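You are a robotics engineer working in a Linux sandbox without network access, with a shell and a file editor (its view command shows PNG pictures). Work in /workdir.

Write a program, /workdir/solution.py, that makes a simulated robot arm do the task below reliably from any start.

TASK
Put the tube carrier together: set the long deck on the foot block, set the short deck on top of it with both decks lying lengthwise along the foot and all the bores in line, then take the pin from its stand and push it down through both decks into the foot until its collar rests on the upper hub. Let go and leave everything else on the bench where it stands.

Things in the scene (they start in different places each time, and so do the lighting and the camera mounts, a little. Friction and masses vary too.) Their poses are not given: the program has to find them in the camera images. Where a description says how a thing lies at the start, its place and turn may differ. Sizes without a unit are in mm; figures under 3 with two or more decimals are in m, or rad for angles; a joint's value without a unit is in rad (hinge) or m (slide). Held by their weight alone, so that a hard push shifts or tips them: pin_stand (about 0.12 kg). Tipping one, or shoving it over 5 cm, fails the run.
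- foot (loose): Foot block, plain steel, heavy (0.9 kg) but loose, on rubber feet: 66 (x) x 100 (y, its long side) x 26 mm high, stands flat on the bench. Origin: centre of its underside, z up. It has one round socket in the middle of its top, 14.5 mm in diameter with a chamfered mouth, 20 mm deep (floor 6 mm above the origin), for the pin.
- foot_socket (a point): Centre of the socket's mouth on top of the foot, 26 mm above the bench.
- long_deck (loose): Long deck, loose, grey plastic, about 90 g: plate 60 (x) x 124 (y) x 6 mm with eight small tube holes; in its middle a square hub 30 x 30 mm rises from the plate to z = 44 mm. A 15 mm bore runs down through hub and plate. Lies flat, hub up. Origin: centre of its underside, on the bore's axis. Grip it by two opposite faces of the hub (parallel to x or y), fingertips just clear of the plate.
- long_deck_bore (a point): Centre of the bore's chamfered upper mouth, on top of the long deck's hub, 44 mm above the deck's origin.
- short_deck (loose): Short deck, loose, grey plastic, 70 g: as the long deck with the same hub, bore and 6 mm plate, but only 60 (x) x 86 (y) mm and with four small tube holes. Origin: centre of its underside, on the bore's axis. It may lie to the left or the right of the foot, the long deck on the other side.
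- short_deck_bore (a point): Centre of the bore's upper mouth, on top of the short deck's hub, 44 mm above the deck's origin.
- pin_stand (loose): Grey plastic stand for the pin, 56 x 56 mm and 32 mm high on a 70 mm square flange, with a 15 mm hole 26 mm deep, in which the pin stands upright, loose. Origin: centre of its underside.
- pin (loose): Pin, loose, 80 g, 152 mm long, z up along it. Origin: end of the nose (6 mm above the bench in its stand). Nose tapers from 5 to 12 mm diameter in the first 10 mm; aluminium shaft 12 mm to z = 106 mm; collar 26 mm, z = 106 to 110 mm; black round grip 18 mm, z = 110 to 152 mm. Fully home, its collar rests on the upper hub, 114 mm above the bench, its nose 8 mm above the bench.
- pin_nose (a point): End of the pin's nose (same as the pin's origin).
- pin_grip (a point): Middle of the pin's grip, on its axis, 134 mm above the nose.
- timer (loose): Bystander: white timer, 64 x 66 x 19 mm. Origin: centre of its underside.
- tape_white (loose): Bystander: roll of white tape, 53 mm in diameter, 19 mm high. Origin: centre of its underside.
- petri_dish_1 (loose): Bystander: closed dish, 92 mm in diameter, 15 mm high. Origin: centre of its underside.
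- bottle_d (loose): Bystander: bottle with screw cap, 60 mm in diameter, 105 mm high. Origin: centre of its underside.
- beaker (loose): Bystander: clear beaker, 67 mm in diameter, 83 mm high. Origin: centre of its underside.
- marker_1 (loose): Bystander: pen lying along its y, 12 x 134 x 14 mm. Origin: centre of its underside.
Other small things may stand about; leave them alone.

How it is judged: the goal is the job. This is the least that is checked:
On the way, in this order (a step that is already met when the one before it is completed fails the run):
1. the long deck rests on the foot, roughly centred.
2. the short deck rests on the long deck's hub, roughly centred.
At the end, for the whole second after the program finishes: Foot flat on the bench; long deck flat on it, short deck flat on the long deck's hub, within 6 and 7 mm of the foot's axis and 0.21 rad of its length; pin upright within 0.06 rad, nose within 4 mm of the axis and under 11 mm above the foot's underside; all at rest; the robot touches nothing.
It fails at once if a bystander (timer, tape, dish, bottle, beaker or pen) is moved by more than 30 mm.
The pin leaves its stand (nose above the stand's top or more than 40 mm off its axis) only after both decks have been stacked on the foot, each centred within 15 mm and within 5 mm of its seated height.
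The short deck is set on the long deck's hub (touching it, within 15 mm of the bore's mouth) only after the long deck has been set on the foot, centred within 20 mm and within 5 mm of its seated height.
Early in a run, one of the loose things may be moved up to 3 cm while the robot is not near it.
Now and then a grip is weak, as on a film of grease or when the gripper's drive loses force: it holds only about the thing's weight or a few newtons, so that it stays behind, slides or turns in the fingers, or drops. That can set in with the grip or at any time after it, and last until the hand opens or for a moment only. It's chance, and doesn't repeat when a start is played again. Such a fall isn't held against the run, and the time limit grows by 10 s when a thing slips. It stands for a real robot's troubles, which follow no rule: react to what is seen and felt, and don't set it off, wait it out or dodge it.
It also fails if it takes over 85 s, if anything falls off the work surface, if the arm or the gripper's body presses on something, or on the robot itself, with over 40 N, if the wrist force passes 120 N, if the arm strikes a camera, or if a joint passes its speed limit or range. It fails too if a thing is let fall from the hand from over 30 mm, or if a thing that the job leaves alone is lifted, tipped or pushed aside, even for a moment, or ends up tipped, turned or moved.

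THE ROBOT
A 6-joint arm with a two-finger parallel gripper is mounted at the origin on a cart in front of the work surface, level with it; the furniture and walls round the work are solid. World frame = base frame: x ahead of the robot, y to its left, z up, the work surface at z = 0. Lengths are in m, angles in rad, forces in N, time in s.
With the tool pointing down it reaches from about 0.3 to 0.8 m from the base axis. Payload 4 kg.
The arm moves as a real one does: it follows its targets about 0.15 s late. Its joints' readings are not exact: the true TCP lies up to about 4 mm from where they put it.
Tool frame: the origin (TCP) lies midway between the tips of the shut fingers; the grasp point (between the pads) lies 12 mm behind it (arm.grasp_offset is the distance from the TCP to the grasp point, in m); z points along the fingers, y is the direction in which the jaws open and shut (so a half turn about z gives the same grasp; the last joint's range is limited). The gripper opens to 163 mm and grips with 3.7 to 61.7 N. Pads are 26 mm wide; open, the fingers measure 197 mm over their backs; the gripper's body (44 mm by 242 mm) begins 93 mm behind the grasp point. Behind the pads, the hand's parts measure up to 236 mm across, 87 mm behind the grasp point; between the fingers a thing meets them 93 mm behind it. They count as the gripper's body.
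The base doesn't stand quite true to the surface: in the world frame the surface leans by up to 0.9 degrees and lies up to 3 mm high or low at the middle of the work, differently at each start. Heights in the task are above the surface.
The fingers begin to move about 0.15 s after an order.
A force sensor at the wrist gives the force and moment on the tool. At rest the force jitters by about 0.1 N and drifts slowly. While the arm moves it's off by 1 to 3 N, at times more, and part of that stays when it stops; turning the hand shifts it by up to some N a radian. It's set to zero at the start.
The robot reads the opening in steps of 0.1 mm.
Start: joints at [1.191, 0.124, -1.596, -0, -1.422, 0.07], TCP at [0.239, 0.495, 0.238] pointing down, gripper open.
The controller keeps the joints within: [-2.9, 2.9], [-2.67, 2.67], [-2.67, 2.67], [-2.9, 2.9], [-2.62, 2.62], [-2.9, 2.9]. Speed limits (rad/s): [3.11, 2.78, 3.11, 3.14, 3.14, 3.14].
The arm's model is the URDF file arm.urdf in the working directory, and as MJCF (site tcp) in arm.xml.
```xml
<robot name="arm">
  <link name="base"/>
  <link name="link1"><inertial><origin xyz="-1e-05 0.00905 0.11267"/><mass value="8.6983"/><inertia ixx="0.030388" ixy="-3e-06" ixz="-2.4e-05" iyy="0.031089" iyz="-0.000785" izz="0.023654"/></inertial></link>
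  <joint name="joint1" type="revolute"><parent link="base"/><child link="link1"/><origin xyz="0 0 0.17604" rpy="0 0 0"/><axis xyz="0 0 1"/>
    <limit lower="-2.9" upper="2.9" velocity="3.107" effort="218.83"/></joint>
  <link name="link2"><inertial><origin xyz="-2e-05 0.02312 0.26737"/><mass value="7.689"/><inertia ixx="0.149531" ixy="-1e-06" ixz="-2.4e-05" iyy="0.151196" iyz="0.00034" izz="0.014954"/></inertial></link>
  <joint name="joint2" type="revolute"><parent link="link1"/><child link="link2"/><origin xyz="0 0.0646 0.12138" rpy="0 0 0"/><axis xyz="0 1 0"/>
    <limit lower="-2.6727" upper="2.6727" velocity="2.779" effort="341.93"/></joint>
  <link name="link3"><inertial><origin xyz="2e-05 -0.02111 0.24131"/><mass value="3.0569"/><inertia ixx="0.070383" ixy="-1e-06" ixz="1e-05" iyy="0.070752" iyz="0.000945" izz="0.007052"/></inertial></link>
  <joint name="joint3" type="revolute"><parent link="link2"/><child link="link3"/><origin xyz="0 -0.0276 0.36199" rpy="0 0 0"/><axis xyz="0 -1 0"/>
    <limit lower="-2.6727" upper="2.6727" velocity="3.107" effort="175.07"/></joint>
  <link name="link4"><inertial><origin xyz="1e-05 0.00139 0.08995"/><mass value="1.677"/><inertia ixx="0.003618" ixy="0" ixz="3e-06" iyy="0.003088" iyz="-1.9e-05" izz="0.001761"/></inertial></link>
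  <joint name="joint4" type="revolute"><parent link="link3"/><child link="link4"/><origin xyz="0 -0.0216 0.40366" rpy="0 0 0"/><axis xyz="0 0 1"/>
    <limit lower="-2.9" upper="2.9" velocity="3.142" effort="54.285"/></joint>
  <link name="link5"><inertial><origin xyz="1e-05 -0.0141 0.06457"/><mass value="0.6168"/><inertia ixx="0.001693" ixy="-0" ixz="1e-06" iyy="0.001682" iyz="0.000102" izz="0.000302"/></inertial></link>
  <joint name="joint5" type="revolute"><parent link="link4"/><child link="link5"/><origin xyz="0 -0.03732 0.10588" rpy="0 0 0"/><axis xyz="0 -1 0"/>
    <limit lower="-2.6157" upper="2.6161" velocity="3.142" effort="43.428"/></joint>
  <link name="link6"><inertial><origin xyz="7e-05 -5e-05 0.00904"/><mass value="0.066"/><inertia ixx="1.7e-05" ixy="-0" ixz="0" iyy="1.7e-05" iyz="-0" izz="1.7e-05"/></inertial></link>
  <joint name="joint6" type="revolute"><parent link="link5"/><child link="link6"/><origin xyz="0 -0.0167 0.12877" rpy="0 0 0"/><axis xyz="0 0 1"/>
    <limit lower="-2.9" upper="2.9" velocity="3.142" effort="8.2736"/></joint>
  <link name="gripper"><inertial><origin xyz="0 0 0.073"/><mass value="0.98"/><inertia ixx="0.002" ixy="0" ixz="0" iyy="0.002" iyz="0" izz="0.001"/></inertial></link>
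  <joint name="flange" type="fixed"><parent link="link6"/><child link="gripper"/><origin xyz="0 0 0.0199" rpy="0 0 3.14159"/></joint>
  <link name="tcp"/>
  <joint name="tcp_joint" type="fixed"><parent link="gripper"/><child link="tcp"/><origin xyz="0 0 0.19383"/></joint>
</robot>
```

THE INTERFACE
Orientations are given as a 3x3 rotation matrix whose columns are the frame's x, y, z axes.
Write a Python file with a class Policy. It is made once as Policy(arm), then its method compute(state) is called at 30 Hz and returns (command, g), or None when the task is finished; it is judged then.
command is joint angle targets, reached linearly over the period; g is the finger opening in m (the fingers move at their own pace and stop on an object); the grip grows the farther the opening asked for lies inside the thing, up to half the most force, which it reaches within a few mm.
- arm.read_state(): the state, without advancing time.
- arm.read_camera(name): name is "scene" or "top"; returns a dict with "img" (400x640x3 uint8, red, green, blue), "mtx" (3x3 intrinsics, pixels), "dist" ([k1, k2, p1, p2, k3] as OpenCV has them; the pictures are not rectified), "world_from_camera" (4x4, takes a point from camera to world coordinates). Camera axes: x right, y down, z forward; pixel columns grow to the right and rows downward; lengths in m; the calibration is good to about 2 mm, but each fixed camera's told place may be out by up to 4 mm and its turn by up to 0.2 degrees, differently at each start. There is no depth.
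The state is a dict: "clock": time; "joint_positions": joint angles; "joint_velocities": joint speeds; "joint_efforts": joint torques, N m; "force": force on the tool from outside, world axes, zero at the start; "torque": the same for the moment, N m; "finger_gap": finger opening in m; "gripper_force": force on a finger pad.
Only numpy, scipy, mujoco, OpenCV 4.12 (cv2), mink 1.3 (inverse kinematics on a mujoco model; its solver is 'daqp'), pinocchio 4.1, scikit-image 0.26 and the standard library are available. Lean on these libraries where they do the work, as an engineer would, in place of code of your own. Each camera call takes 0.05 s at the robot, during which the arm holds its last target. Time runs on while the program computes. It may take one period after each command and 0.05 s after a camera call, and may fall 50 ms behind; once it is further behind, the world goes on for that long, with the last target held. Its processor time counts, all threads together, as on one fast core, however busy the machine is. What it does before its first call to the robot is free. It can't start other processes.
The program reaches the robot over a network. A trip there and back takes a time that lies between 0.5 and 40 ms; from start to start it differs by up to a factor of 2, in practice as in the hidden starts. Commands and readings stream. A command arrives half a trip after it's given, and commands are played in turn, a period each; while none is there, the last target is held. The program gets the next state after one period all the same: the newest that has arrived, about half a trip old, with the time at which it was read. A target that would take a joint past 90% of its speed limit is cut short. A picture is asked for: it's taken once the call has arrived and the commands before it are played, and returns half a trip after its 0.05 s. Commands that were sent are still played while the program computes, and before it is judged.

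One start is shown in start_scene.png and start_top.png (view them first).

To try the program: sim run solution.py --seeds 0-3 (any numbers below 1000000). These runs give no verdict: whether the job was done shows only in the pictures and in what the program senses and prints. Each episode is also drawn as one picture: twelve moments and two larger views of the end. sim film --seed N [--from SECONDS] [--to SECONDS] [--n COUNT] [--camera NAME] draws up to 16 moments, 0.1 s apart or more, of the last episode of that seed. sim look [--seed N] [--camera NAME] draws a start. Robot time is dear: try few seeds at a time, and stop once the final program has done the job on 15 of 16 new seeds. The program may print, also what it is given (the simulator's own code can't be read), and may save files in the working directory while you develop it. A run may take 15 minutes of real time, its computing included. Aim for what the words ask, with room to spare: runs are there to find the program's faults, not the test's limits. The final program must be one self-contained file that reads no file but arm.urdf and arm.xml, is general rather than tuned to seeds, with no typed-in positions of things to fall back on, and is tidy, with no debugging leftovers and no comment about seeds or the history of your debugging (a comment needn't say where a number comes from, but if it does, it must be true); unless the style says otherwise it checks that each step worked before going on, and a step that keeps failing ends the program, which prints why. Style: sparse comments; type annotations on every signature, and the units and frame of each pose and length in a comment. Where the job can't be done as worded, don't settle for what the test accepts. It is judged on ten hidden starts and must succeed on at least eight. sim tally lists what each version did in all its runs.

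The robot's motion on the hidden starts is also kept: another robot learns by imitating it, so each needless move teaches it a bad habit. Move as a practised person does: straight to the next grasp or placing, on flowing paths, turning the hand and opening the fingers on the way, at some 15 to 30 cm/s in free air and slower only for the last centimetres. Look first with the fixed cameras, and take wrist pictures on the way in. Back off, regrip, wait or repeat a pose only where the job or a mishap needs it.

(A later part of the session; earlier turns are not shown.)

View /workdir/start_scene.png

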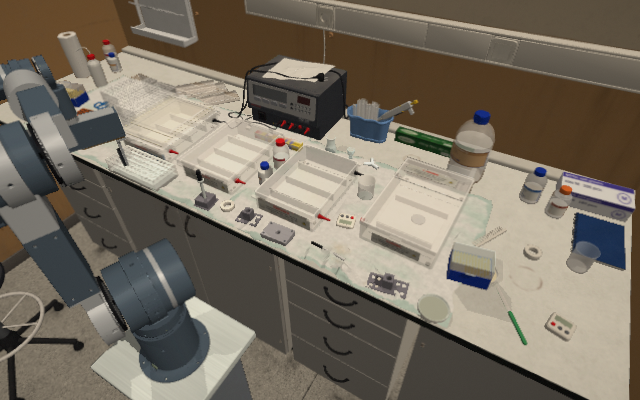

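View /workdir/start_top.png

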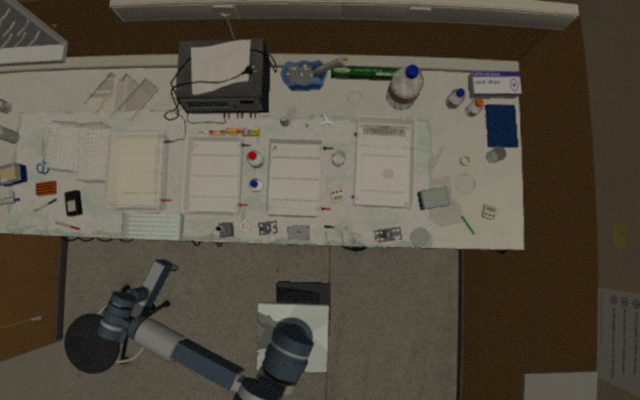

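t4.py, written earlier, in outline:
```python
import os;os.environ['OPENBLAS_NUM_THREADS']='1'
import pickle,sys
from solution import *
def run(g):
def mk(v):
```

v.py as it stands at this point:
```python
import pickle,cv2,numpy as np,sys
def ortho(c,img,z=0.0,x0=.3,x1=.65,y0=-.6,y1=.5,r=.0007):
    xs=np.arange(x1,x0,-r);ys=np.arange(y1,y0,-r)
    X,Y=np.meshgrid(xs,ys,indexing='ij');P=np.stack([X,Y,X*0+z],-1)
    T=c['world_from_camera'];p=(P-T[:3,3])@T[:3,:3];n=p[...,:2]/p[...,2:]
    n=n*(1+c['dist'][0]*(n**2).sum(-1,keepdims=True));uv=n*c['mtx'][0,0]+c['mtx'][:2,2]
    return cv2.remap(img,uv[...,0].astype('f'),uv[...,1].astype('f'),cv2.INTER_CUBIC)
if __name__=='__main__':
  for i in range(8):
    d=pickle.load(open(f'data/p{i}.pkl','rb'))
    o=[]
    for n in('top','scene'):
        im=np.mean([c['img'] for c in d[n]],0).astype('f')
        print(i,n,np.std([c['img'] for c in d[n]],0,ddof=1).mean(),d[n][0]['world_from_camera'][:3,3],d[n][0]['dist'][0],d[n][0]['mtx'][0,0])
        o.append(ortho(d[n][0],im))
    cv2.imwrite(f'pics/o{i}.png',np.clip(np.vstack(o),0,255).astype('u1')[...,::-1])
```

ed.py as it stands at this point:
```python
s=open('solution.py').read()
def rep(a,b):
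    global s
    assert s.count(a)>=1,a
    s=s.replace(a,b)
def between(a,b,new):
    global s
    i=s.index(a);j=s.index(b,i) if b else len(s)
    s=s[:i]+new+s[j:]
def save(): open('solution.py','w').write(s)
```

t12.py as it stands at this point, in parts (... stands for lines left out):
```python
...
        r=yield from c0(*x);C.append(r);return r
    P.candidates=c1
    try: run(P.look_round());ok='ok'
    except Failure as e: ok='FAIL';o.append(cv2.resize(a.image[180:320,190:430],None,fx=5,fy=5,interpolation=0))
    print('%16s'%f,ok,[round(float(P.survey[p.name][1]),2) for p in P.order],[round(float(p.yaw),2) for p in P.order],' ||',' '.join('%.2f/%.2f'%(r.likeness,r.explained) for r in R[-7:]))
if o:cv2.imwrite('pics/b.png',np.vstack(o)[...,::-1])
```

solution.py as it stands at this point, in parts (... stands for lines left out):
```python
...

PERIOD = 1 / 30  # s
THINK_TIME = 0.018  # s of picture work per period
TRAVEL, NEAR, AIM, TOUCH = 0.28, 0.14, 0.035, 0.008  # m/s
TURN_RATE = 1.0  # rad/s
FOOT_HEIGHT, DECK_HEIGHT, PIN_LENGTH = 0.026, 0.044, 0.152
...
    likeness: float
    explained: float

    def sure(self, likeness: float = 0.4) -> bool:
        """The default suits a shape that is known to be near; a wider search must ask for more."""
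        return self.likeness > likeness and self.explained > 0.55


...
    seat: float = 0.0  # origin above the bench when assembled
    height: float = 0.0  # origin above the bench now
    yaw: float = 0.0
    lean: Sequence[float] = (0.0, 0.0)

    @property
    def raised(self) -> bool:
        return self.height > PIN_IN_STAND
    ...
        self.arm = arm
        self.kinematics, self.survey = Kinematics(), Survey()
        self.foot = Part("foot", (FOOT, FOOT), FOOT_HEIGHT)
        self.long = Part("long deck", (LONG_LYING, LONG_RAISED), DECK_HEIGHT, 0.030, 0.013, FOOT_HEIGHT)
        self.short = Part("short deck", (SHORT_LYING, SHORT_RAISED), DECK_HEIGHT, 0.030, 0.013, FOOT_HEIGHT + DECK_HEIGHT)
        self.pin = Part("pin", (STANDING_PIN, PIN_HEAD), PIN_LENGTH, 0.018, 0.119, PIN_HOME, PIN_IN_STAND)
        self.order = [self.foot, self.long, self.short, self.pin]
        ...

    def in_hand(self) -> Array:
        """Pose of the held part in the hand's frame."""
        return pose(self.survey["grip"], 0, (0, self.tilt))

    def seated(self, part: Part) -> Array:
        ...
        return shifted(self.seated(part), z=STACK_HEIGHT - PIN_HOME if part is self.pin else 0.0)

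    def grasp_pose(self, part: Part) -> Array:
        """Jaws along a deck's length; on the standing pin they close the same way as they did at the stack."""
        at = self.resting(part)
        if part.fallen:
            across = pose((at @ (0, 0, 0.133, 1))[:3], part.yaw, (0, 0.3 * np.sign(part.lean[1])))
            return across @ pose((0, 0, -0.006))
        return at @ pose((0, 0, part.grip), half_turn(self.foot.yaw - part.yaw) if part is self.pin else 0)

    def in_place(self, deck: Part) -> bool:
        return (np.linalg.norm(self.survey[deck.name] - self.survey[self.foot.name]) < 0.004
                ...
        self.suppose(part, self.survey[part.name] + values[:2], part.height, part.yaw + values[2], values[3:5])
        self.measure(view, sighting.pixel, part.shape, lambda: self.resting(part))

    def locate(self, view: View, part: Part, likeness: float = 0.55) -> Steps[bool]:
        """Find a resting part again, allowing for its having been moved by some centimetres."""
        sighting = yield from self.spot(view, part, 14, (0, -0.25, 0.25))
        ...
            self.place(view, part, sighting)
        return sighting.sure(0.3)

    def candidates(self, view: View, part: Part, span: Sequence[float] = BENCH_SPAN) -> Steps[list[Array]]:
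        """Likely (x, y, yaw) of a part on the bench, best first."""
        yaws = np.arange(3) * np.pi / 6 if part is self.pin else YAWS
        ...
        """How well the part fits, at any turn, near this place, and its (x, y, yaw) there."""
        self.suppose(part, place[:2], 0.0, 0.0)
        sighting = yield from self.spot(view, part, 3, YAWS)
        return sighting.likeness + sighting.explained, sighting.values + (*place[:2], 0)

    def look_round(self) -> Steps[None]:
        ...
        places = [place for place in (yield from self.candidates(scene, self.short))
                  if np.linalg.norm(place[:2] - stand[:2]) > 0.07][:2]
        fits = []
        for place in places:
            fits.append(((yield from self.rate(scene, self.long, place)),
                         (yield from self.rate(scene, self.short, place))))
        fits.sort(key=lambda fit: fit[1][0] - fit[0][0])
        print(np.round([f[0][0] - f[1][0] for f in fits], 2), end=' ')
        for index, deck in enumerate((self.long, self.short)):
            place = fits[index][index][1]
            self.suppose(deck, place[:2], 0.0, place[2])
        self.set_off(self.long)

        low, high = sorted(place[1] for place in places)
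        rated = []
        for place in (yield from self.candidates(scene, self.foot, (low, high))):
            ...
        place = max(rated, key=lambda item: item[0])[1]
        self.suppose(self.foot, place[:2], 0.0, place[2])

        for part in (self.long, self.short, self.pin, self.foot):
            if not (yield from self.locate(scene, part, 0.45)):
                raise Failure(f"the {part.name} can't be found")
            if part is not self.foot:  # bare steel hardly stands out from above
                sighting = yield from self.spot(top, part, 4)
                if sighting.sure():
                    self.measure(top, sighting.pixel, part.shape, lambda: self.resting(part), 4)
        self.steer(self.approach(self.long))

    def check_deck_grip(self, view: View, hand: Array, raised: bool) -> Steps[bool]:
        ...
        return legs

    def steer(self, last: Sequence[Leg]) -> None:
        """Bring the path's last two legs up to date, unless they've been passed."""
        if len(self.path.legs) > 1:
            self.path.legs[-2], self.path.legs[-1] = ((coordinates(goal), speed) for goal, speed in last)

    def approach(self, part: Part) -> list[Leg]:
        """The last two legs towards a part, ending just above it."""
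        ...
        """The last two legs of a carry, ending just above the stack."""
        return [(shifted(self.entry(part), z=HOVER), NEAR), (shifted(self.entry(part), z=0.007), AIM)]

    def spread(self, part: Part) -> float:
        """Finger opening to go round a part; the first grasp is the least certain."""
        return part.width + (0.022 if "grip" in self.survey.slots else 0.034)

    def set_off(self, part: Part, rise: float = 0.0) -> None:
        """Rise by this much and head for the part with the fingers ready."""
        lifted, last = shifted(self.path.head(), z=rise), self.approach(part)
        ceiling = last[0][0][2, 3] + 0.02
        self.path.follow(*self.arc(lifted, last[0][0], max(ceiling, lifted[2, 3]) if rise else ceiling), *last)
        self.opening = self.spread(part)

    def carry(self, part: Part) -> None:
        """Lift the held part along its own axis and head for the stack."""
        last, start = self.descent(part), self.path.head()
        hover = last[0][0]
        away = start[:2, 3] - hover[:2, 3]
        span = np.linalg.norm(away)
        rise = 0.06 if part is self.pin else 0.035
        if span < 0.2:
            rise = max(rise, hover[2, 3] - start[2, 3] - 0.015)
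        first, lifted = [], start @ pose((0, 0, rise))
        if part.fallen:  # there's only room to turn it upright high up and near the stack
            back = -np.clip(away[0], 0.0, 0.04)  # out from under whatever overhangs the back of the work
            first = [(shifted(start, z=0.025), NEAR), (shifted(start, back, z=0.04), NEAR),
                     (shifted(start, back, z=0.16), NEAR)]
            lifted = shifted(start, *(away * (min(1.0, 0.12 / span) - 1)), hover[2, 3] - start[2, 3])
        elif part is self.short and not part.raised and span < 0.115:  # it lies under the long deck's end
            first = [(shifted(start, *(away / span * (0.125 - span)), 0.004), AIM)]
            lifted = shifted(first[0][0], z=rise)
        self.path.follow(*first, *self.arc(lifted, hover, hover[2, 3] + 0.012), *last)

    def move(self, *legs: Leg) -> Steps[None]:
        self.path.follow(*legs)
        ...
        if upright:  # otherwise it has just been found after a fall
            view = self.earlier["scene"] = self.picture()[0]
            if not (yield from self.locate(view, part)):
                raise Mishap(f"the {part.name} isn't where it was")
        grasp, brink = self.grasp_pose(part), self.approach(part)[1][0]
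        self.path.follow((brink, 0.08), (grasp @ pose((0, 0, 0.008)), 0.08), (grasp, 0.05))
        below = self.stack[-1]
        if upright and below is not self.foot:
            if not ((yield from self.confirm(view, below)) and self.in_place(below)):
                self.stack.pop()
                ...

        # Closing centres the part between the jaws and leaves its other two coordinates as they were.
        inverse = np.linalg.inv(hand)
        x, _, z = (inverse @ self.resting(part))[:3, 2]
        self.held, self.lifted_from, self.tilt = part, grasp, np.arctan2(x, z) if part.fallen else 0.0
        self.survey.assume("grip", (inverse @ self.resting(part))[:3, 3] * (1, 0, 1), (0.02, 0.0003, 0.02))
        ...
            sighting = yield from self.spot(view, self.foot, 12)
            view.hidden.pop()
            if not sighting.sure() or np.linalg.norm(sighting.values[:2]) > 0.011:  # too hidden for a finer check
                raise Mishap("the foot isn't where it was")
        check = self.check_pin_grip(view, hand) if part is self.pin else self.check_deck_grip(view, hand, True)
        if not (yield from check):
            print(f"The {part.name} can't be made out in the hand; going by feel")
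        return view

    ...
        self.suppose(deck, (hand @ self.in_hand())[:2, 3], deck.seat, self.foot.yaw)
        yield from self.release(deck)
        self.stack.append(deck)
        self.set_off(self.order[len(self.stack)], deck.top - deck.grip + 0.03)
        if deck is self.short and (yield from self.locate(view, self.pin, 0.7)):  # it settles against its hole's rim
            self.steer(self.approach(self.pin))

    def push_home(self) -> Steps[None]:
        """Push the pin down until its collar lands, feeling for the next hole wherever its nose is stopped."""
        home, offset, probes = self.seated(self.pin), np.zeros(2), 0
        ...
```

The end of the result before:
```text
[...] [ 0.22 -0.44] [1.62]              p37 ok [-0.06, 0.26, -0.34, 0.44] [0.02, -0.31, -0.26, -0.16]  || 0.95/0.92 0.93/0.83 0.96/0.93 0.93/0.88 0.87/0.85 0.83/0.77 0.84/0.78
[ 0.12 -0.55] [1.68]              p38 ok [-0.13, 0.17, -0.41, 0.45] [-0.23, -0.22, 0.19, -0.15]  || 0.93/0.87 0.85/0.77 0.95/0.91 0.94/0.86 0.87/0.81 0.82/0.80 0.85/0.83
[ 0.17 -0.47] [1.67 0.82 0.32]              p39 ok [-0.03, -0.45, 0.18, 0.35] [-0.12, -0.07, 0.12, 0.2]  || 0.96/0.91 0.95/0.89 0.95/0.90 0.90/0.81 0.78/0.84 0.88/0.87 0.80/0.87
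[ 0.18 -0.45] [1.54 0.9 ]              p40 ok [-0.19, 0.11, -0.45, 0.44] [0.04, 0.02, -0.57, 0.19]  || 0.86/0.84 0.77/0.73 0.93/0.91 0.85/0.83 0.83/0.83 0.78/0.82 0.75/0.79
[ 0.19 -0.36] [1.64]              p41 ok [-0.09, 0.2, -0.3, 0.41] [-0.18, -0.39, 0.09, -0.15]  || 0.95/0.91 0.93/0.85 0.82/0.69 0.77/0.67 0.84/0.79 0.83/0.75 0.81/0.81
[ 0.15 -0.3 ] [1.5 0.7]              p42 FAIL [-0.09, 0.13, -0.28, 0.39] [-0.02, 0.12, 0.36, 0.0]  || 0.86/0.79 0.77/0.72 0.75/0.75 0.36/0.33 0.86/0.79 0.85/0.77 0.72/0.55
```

```bash
cd /workdir; cat > t13.py <<'E'
from t4 import *
from v import ortho
o=[]
for i in (22,24,30,36,42,26):
    d=pickle.load(open(f'data/p{i}.pkl','rb'))
    o.append(np.vstack([ortho(d['scene'][0],d['scene'][0]['img'],0.006,.41,.61,-.56,.55,.0009),ortho(d['top'][0],d['top'][0]['img'],0.006,.41,.61,-.56,.55,.0009)*1]))
cv2.imwrite('pics/b.png',np.vstack(o[:3])[...,::-1]);cv2.imwrite('pics/c.png',np.vstack(o[3:])[...,::-1])
E
python t13.py
```

View /workdir/pics/b.png

View /workdir/pics/c.png

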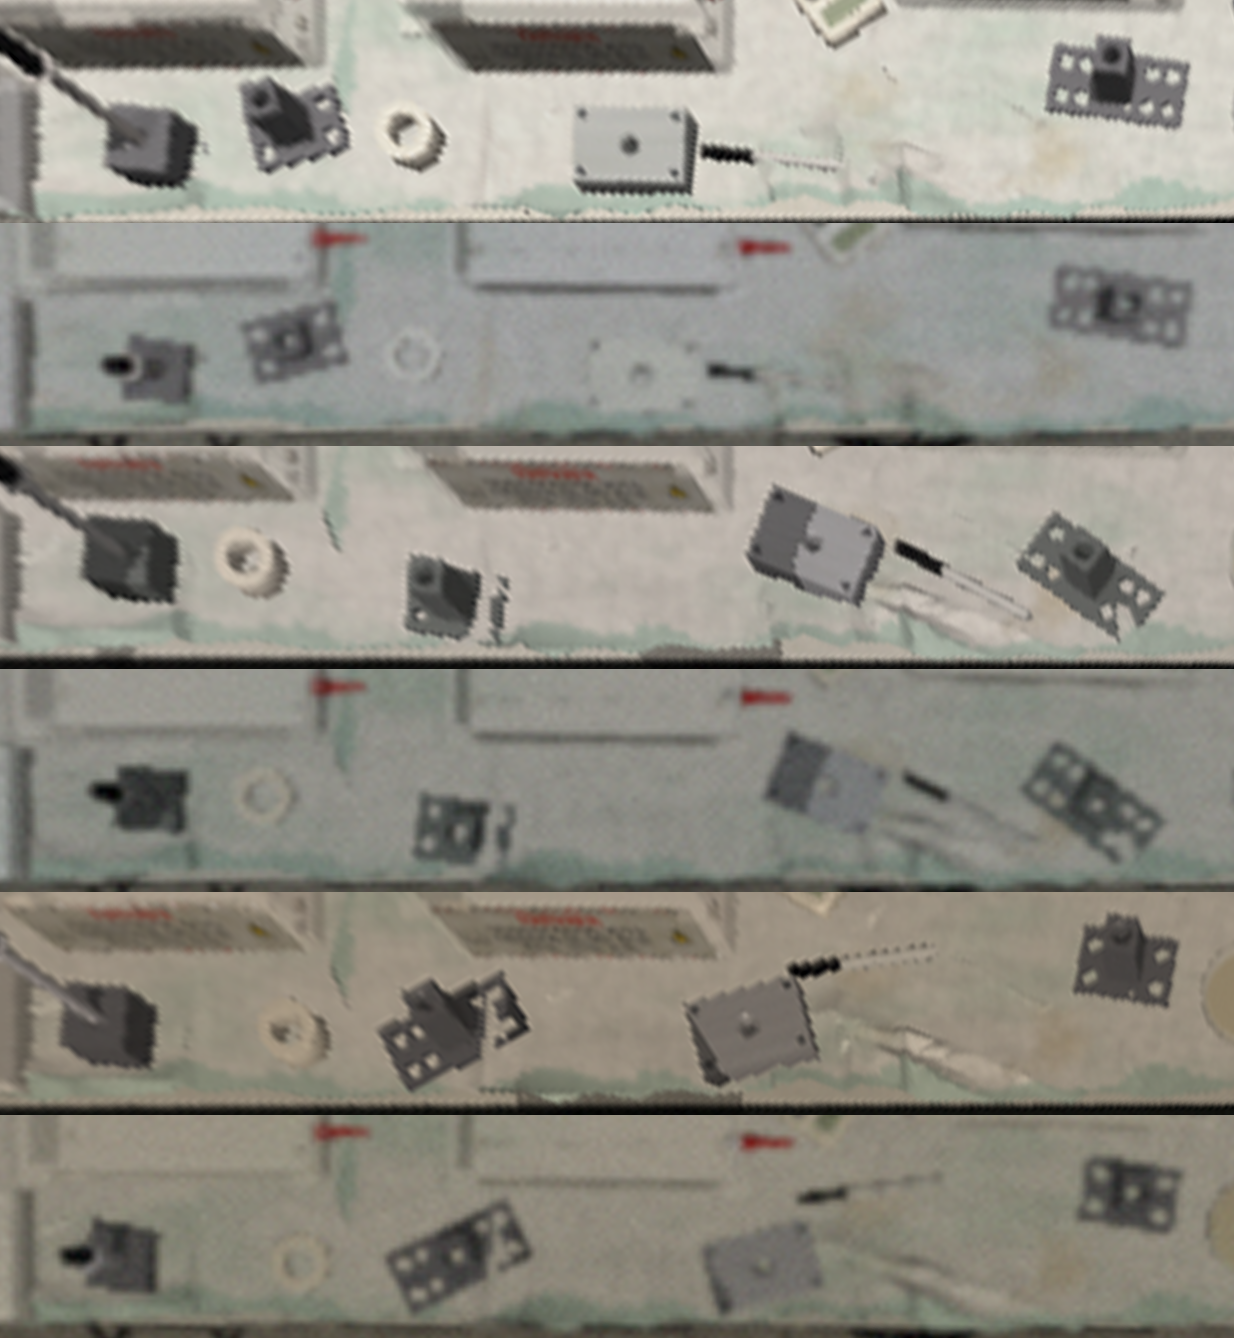

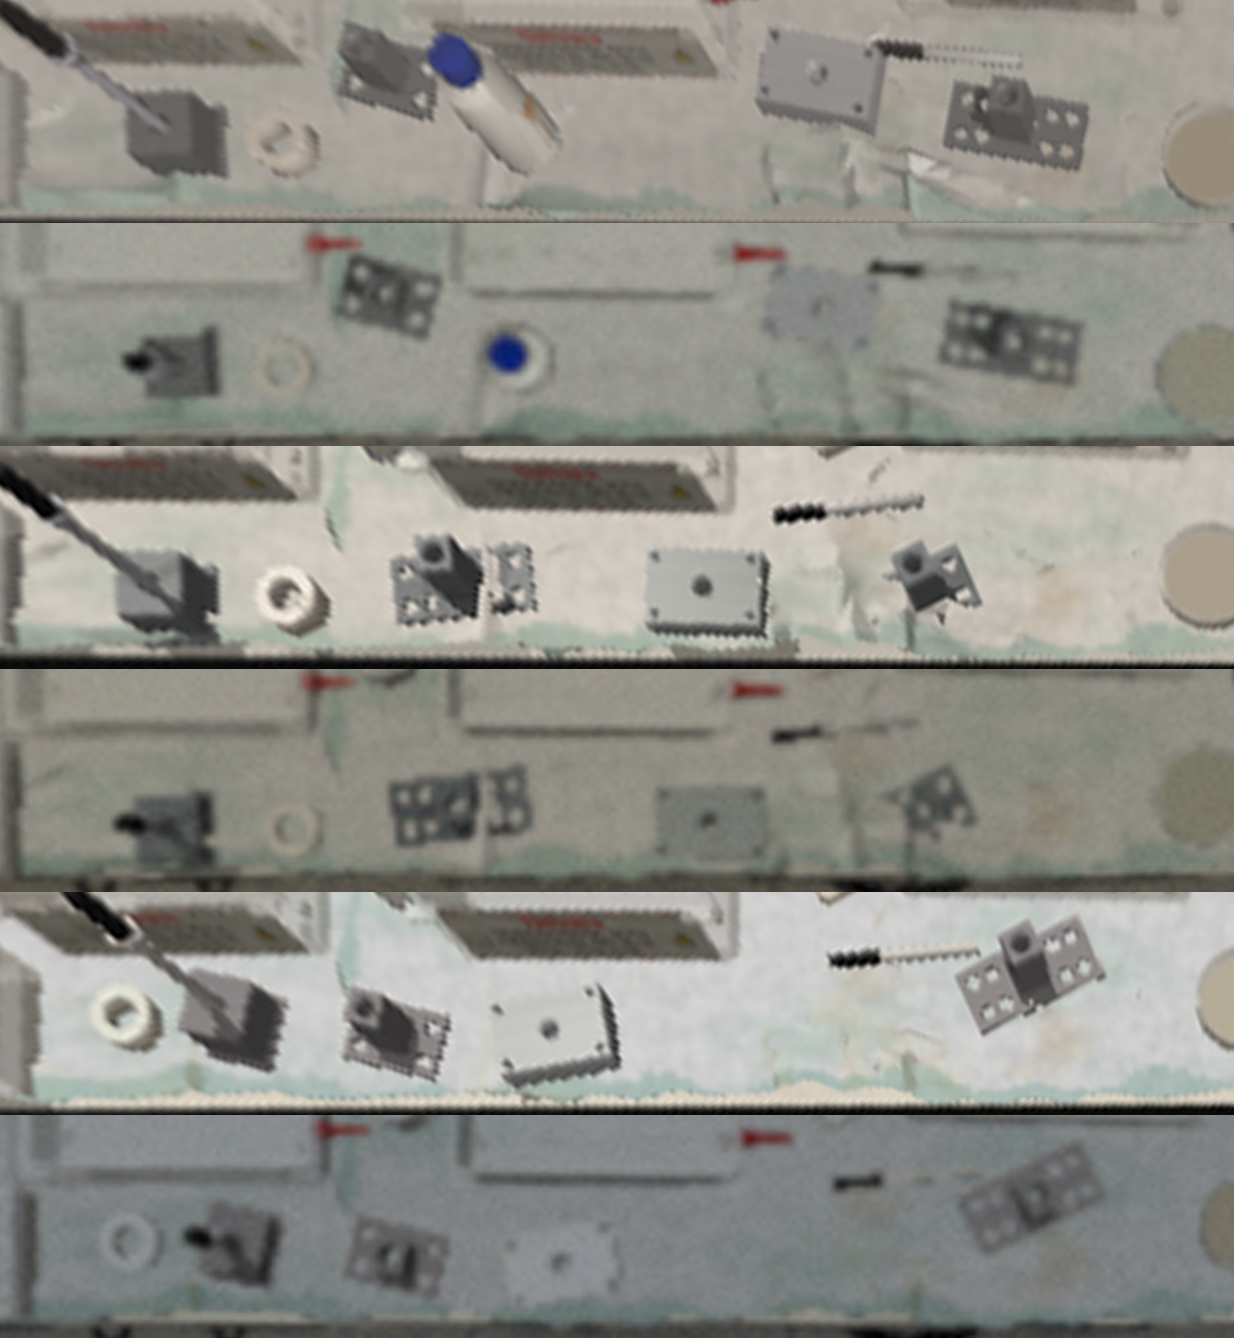

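```bash
cd /workdir; python - <<'E'
from ed import *
rep('''    def sure(self, likeness: float = 0.4) -> bool:
        """The default suits a shape that is known to be near; a wider search must ask for more."""
        return self.likeness > likeness and self.explained > 0.55''','''    @property
    def rating(self) -> float:
        return self.likeness + self.explained

    def sure(self, likeness: float = 0.4, explained: float = 0.55) -> bool:
        return self.likeness > likeness and self.explained > explained''')
rep("return sighting.likeness + sighting.explained, sighting","return sighting.rating, sighting")
between('    def locate(','    def candidates','''    def locate(self, view: View, part: Part, likeness: float = 0.45) -> Steps[bool]:
        """Find a resting part again, allowing for its having been moved by some centimetres."""
        sighting = yield from self.spot(view, part, 14)
        if found := sighting.sure(likeness, 0.4):
            self.place(view, part, sighting)
        return found

    def confirm(self, view: View, deck: Part) -> Steps[bool]:
        """Measure a deck whose place is already known to a few millimetres, and see that it isn't crosswise."""
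        sighting = yield from self.spot(view, deck, 2)
        crosswise = yield from self.spot(view, deck, 2, [np.pi / 2])
        if crosswise.rating > sighting.rating + 0.05:
            sighting = crosswise
        if found := sighting.sure(0.3):
            self.place(view, deck, sighting)
        return found

''')
between("        for index, deck in enumerate((self.long","        self.set_off(self.long)",'''        for deck, (rating, place) in ((self.long, fits[0][0]), (self.short, fits[1][1])):
            self.suppose(deck, place[:2], 0.0, place[2])
            ratings[deck] = rating
''')
rep("        fits = []\n        for place in places","        fits, ratings = [], {}\n        for place in places")
rep('''        for part in (self.long, self.short, self.pin, self.foot):
            if not (yield from self.locate(scene, part, 0.45)):''','''        for deck, rating in ratings.items():  # a deck's turn may show better from above
            sighting = yield from self.spot(top, deck, 4, YAWS)
            if sighting.rating > rating:
                deck.yaw = half_turn(deck.yaw + sighting.values[2])
        for part in (self.long, self.short, self.pin, self.foot):
            if not (yield from self.locate(scene, part)):''')
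rep("        self.steer(self.approach(self.long))","        self.make_room(self.long, 0.02)\n        self.steer(self.approach(self.long))")
# quarter turn near the pin
rep('''    lean: Sequence[float] = (0.0, 0.0)
''','''    lean: Sequence[float] = (0.0, 0.0)
    turn: float = 0.0  # of the hand about the part's axis; at 0 the jaws close along a deck's length
''')
rep('return pose(self.survey["grip"], 0, (0, self.tilt))','return pose(self.survey["grip"], -self.held.turn, (0, self.tilt))')
rep('''half_turn(self.foot.yaw - part.yaw) if part is self.pin else 0)
''','''half_turn(self.foot.yaw - part.yaw) if part is self.pin else part.turn)

    def make_room(self, part: Part, margin: float) -> bool:
        """Turn the grasp by a quarter if the hand's body would come this near the pin; tells whether it did."""
        x, y = (np.linalg.inv(self.resting(part)) @ self.resting(self.pin) @ (0, 0, self.pin.grip, 1))[:2]
        if part is self.pin or part.turn or abs(x) > 0.031 + margin or abs(y) > 0.130 + margin:
            return False
        part.turn = np.pi / 2 if part.yaw < 0.6 else -np.pi / 2
        return True
''')
rep('"""Jaws along a deck\'s length; on the standing pin they close the same way as they did at the stack."""','"""The hand\'s pose round a resting part; on the standing pin the jaws close along the foot\'s length."""')
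rep("(0, 0.3 * np.sign","(0, 0.15 * np.sign")
rep("DECK_HEIGHT, 0.030, 0.013, FOOT_HEIGHT)","DECK_HEIGHT, 0.030, 0.015, FOOT_HEIGHT)")
rep("DECK_HEIGHT, 0.030, 0.013, FOOT_HEIGHT + DECK_HEIGHT)","DECK_HEIGHT, 0.030, 0.015,\n                          FOOT_HEIGHT + DECK_HEIGHT)")
rep("HOVER = ","CLEARANCE = 0.125  # above the bench, to pass over the tallest bystander\nHOVER = ")
between('    def arc(','    def steer','''    def arc(self, start: Array, hover: Array, ceiling: float) -> list[Leg]:
        """Up along the hand's axis, over at z = ceiling or more, and down to just above the hover pose."""
        a, b = (coordinates(at @ pose((0, 0, max(0.0, ceiling - 0.02 - at[2, 3])))) for at in (start, hover))
        span = np.linalg.norm((b - a)[:2])
        points = [a]
        if span > 0.04:
            for share in (min(0.3, 0.035 / span), max(0.7, 1 - 0.035 / span)):
                points.append(a + (b - a) * share)
                points[-1][2] = max(points[-1][2], ceiling)
        speeds = [LIFT] + [TRAVEL] * (len(points) - 1) + [LIFT]
        return [(pose(point[:3], point[3], point[4:]), speed) for point, speed in zip(points + [b], speeds)]

    def ceiling(self, start: Array, hover: Array, hang: float) -> float:
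        """The hand's z on the way, with a load that hangs this far below it."""
        least = hover[2, 3] + 0.012
        if np.linalg.norm((hover - start)[:2, 3]) < 0.15:  # no room for a bystander in between
            return least
        return max(least, self.survey.bench((start + hover)[:2, 3] / 2) + CLEARANCE + hang)

''')
rep("TRAVEL, NEAR, AIM, TOUCH = 0.28, 0.14,","TRAVEL, LIFT, NEAR, AIM, TOUCH = 0.28, 0.19, 0.14,")
rep('''        """Bring the path's last two legs up to date, unless they've been passed."""
        if len(self.path.legs) > 1:
            self.path.legs[-2], self.path.legs[-1] = ((coordinates(goal), speed) for goal, speed in last)
''','''        """Bring the path's last two legs up to date, and move those before them along, unless it's too late."""
        legs = self.path.legs
        if len(legs) > 1:
            change = coordinates(last[0][0]) - legs[-2][0]
            legs[-2], legs[-1] = ((coordinates(goal), speed) for goal, speed in last)
            for index in range(max(0, len(legs) - 4), len(legs) - 2):
                legs[index] = legs[index][0] + change, legs[index][1]
''')
between('    def spread(','    def move(','''    def spread(self, part: Part) -> float:
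        """Finger opening to go round a part: widest for the first grasp, least when the jaws close across the bench."""
        return part.width + (0.017 if part.turn else 0.022 if "grip" in self.survey.slots else 0.034)

    def set_off(self, part: Part, clear: float = 0.0) -> None:
        """Head for the part with the fingers ready, passing no lower than z = clear."""
        self.make_room(part, 0.02)
        start, last = self.path.head(), self.approach(part)
        pin = self.resting(self.pin)
        if part is self.long and np.linalg.norm((pin - last[0][0])[:2, 3]) < 0.2:  # the way in leads past the pin
            clear = max(clear, pin[2, 3] + PIN_LENGTH + 0.02)
        self.path.follow(*self.arc(start, last[0][0], max(clear, self.ceiling(start, last[0][0], 0.0))), *last)
        self.opening = self.spread(part)

    def carry(self, part: Part) -> None:
        """Lift the held part and head for the stack."""
        start, last = self.path.head(), self.descent(part)
        hover, first = last[0][0], []
        away = (start - hover)[:2, 3]
        span = np.linalg.norm(away)
        if part.fallen:  # there's only room to turn it upright high up and near the stack
            back = -np.clip(away[0], 0.0, 0.04)  # out from under whatever overhangs the back of the work
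            first = [(shifted(start, z=0.025), NEAR), (shifted(start, back, z=0.04), NEAR),
                     (shifted(start, back, z=0.16), NEAR)]
            start = shifted(start, *(away * (min(1.0, 0.12 / span) - 1)), hover[2, 3] - start[2, 3])
        elif part is self.short and not part.raised and span < 0.115:  # it lies under the long deck's end
            start = shifted(start, *(away / span * (0.125 - span)), 0.004)
            first = [(start, AIM)]
        self.path.follow(*first, *self.arc(start, hover, self.ceiling(start, hover, part.grip)), *last)

''')
rep("deck.top - deck.grip + 0.03)\n","hand[2, 3] + deck.top - deck.grip + 0.05)\n")
between("        if deck is self.short and (yield from self.locate(view, self.pin","    def push_home",'''        if (yield from self.locate(view, self.pin, 0.7)):  # by now it has settled against its hole's rim
            self.make_room(following, 0.02)
            self.opening = self.spread(following)
            self.steer(self.approach(following))

''')
rep("        self.set_off(self.order[len(self.stack)], hand","        following = self.order[len(self.stack)]\n        self.set_off(following, hand")
rep("        self.make_room(self.long, 0.02)\n","        self.make_room(self.long, 0.02)\n        self.opening = self.spread(self.long)\n")
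rep('''isn't where it was")
        grasp, brink''','''isn't where it was")
            if self.make_room(part, 0.006):
                self.opening = self.spread(part)
                yield from self.move((shifted(self.path.head(), z=HOVER), NEAR), *self.approach(part))
        grasp, brink''')
rep("x, _, z = (inverse @ self.resting(part))[:3, 2]","x, _, z = (inverse @ self.resting(part))[:3, 2]")
save()
E
python - <<'E'
import re
s=open('/workdir/t12.py').read()
s=s.replace("except Failure as e: ok='FAIL';o.append(cv2.resize(a.image[180:320,190:430],None,fx=5,fy=5,interpolation=0))","""except Failure as e: ok='FAIL'
    for p in P.order: P.make_room(p,.02) if p in (P.long,P.short) else 0
    ok+=' TURN' if P.long.turn or P.short.turn else ''
    if min(r.rating for r in R[-7:])<1.4:
      row=[]
      for W in (a,b):
        for p in P.order[:3]:
          sc=P.drawn(W,[p]);box=W.window(sc,6);box[2:]=(52,44);im=cv2.resize(W.crop(box),None,fx=6,fy=6,interpolation=cv2.INTER_CUBIC);lab=W.draw(sc,box,6);e=(lab!=np.roll(lab,1,0))|(lab!=np.roll(lab,1,1));im[e]=im[e]*.5+(127,0,0);row.append(np.clip(im,0,255).astype('u1'))
      o.append(np.hstack(row));ok+=' *'""")
open('/workdir/t12.py','w').write(s)
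E
python t12.py | grep -e '\*' -e TURN -e FAIL
```

View /workdir/pics/b.png

```text
[ 0.71 -0.55] [1.61]  -0.2513_-0.5928 ok * [-0.05, 0.13, -0.36, 0.39] [-0.15, 0.15, -0.37, -0.22]  || 0.84/0.78 0.55/0.63 0.81/0.73 0.70/0.62 0.77/0.83 0.74/0.74 0.80/0.81
[ 0.14 -0.34] [1.72 0.78]  -0.2516_-0.6077 ok * [-0.13, -0.4, 0.06, 0.44] [0.05, -0.19, -0.15, -0.26]  || 0.96/0.92 0.92/0.86 0.85/0.76 0.66/0.60 0.86/0.82 0.80/0.82 0.85/0.88
[-0.02 -0.44] [1.64 0.77]              p21 ok * [-0.11, 0.05, -0.4, 0.39] [-0.34, 0.2, 0.06, 0.27]  || 0.79/0.63 0.61/0.57 0.96/0.91 0.93/0.86 0.74/0.79 0.88/0.82 0.82/0.81
[ 0.14 -0.4 ] [1.62 0.94 0.79]              p22 ok TURN [-0.03, -0.46, 0.29, 0.41] [-0.02, -0.14, 0.26, -0.1]  || 0.96/0.93 0.93/0.88 0.95/0.89 0.95/0.88 0.71/0.80 0.86/0.84 0.79/0.83
[ 0.07 -0.38] [1.31 0.83]              p24 ok * [-0.19, -0.43, 0.13, 0.41] [-0.38, -0.63, -0.14, -0.06]  || 0.92/0.87 0.88/0.81 0.86/0.76 0.75/0.68 0.89/0.86 0.88/0.89 0.75/0.58
[ 0.1  -0.38] [1.56 0.41 0.8 ]              p26 ok TURN [0.04, -0.38, 0.19, 0.34] [0.18, 0.45, -0.24, -0.22]  || 0.92/0.87 0.90/0.83 0.95/0.90 0.86/0.81 0.68/0.80 0.83/0.81 0.77/0.80
[ 0.4  -0.51] [1.28 0.83]              p30 ok * [-0.13, 0.14, -0.47, 0.44] [0.27, 0.46, -0.17, -0.09]  || 0.85/0.80 0.86/0.79 0.96/0.94 0.94/0.88 0.89/0.88 0.88/0.83 0.55/0.73
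[ 0.13 -0.38] [1.76]              p35 ok * [-0.07, -0.39, 0.12, 0.31] [0.16, -0.31, -0.02, 0.14]  || 0.96/0.92 0.88/0.85 0.84/0.74 0.54/0.62 0.69/0.86 0.84/0.88 0.90/0.86
[ 0.15 -0.3 ] [1.5 0.7]              p42 ok * [-0.09, 0.13, -0.28, 0.39] [-0.02, 0.12, 0.37, -0.02]  || 0.86/0.79 0.85/0.77 0.72/0.55 0.65/0.46 0.77/0.77 0.91/0.80 0.74/0.74
```

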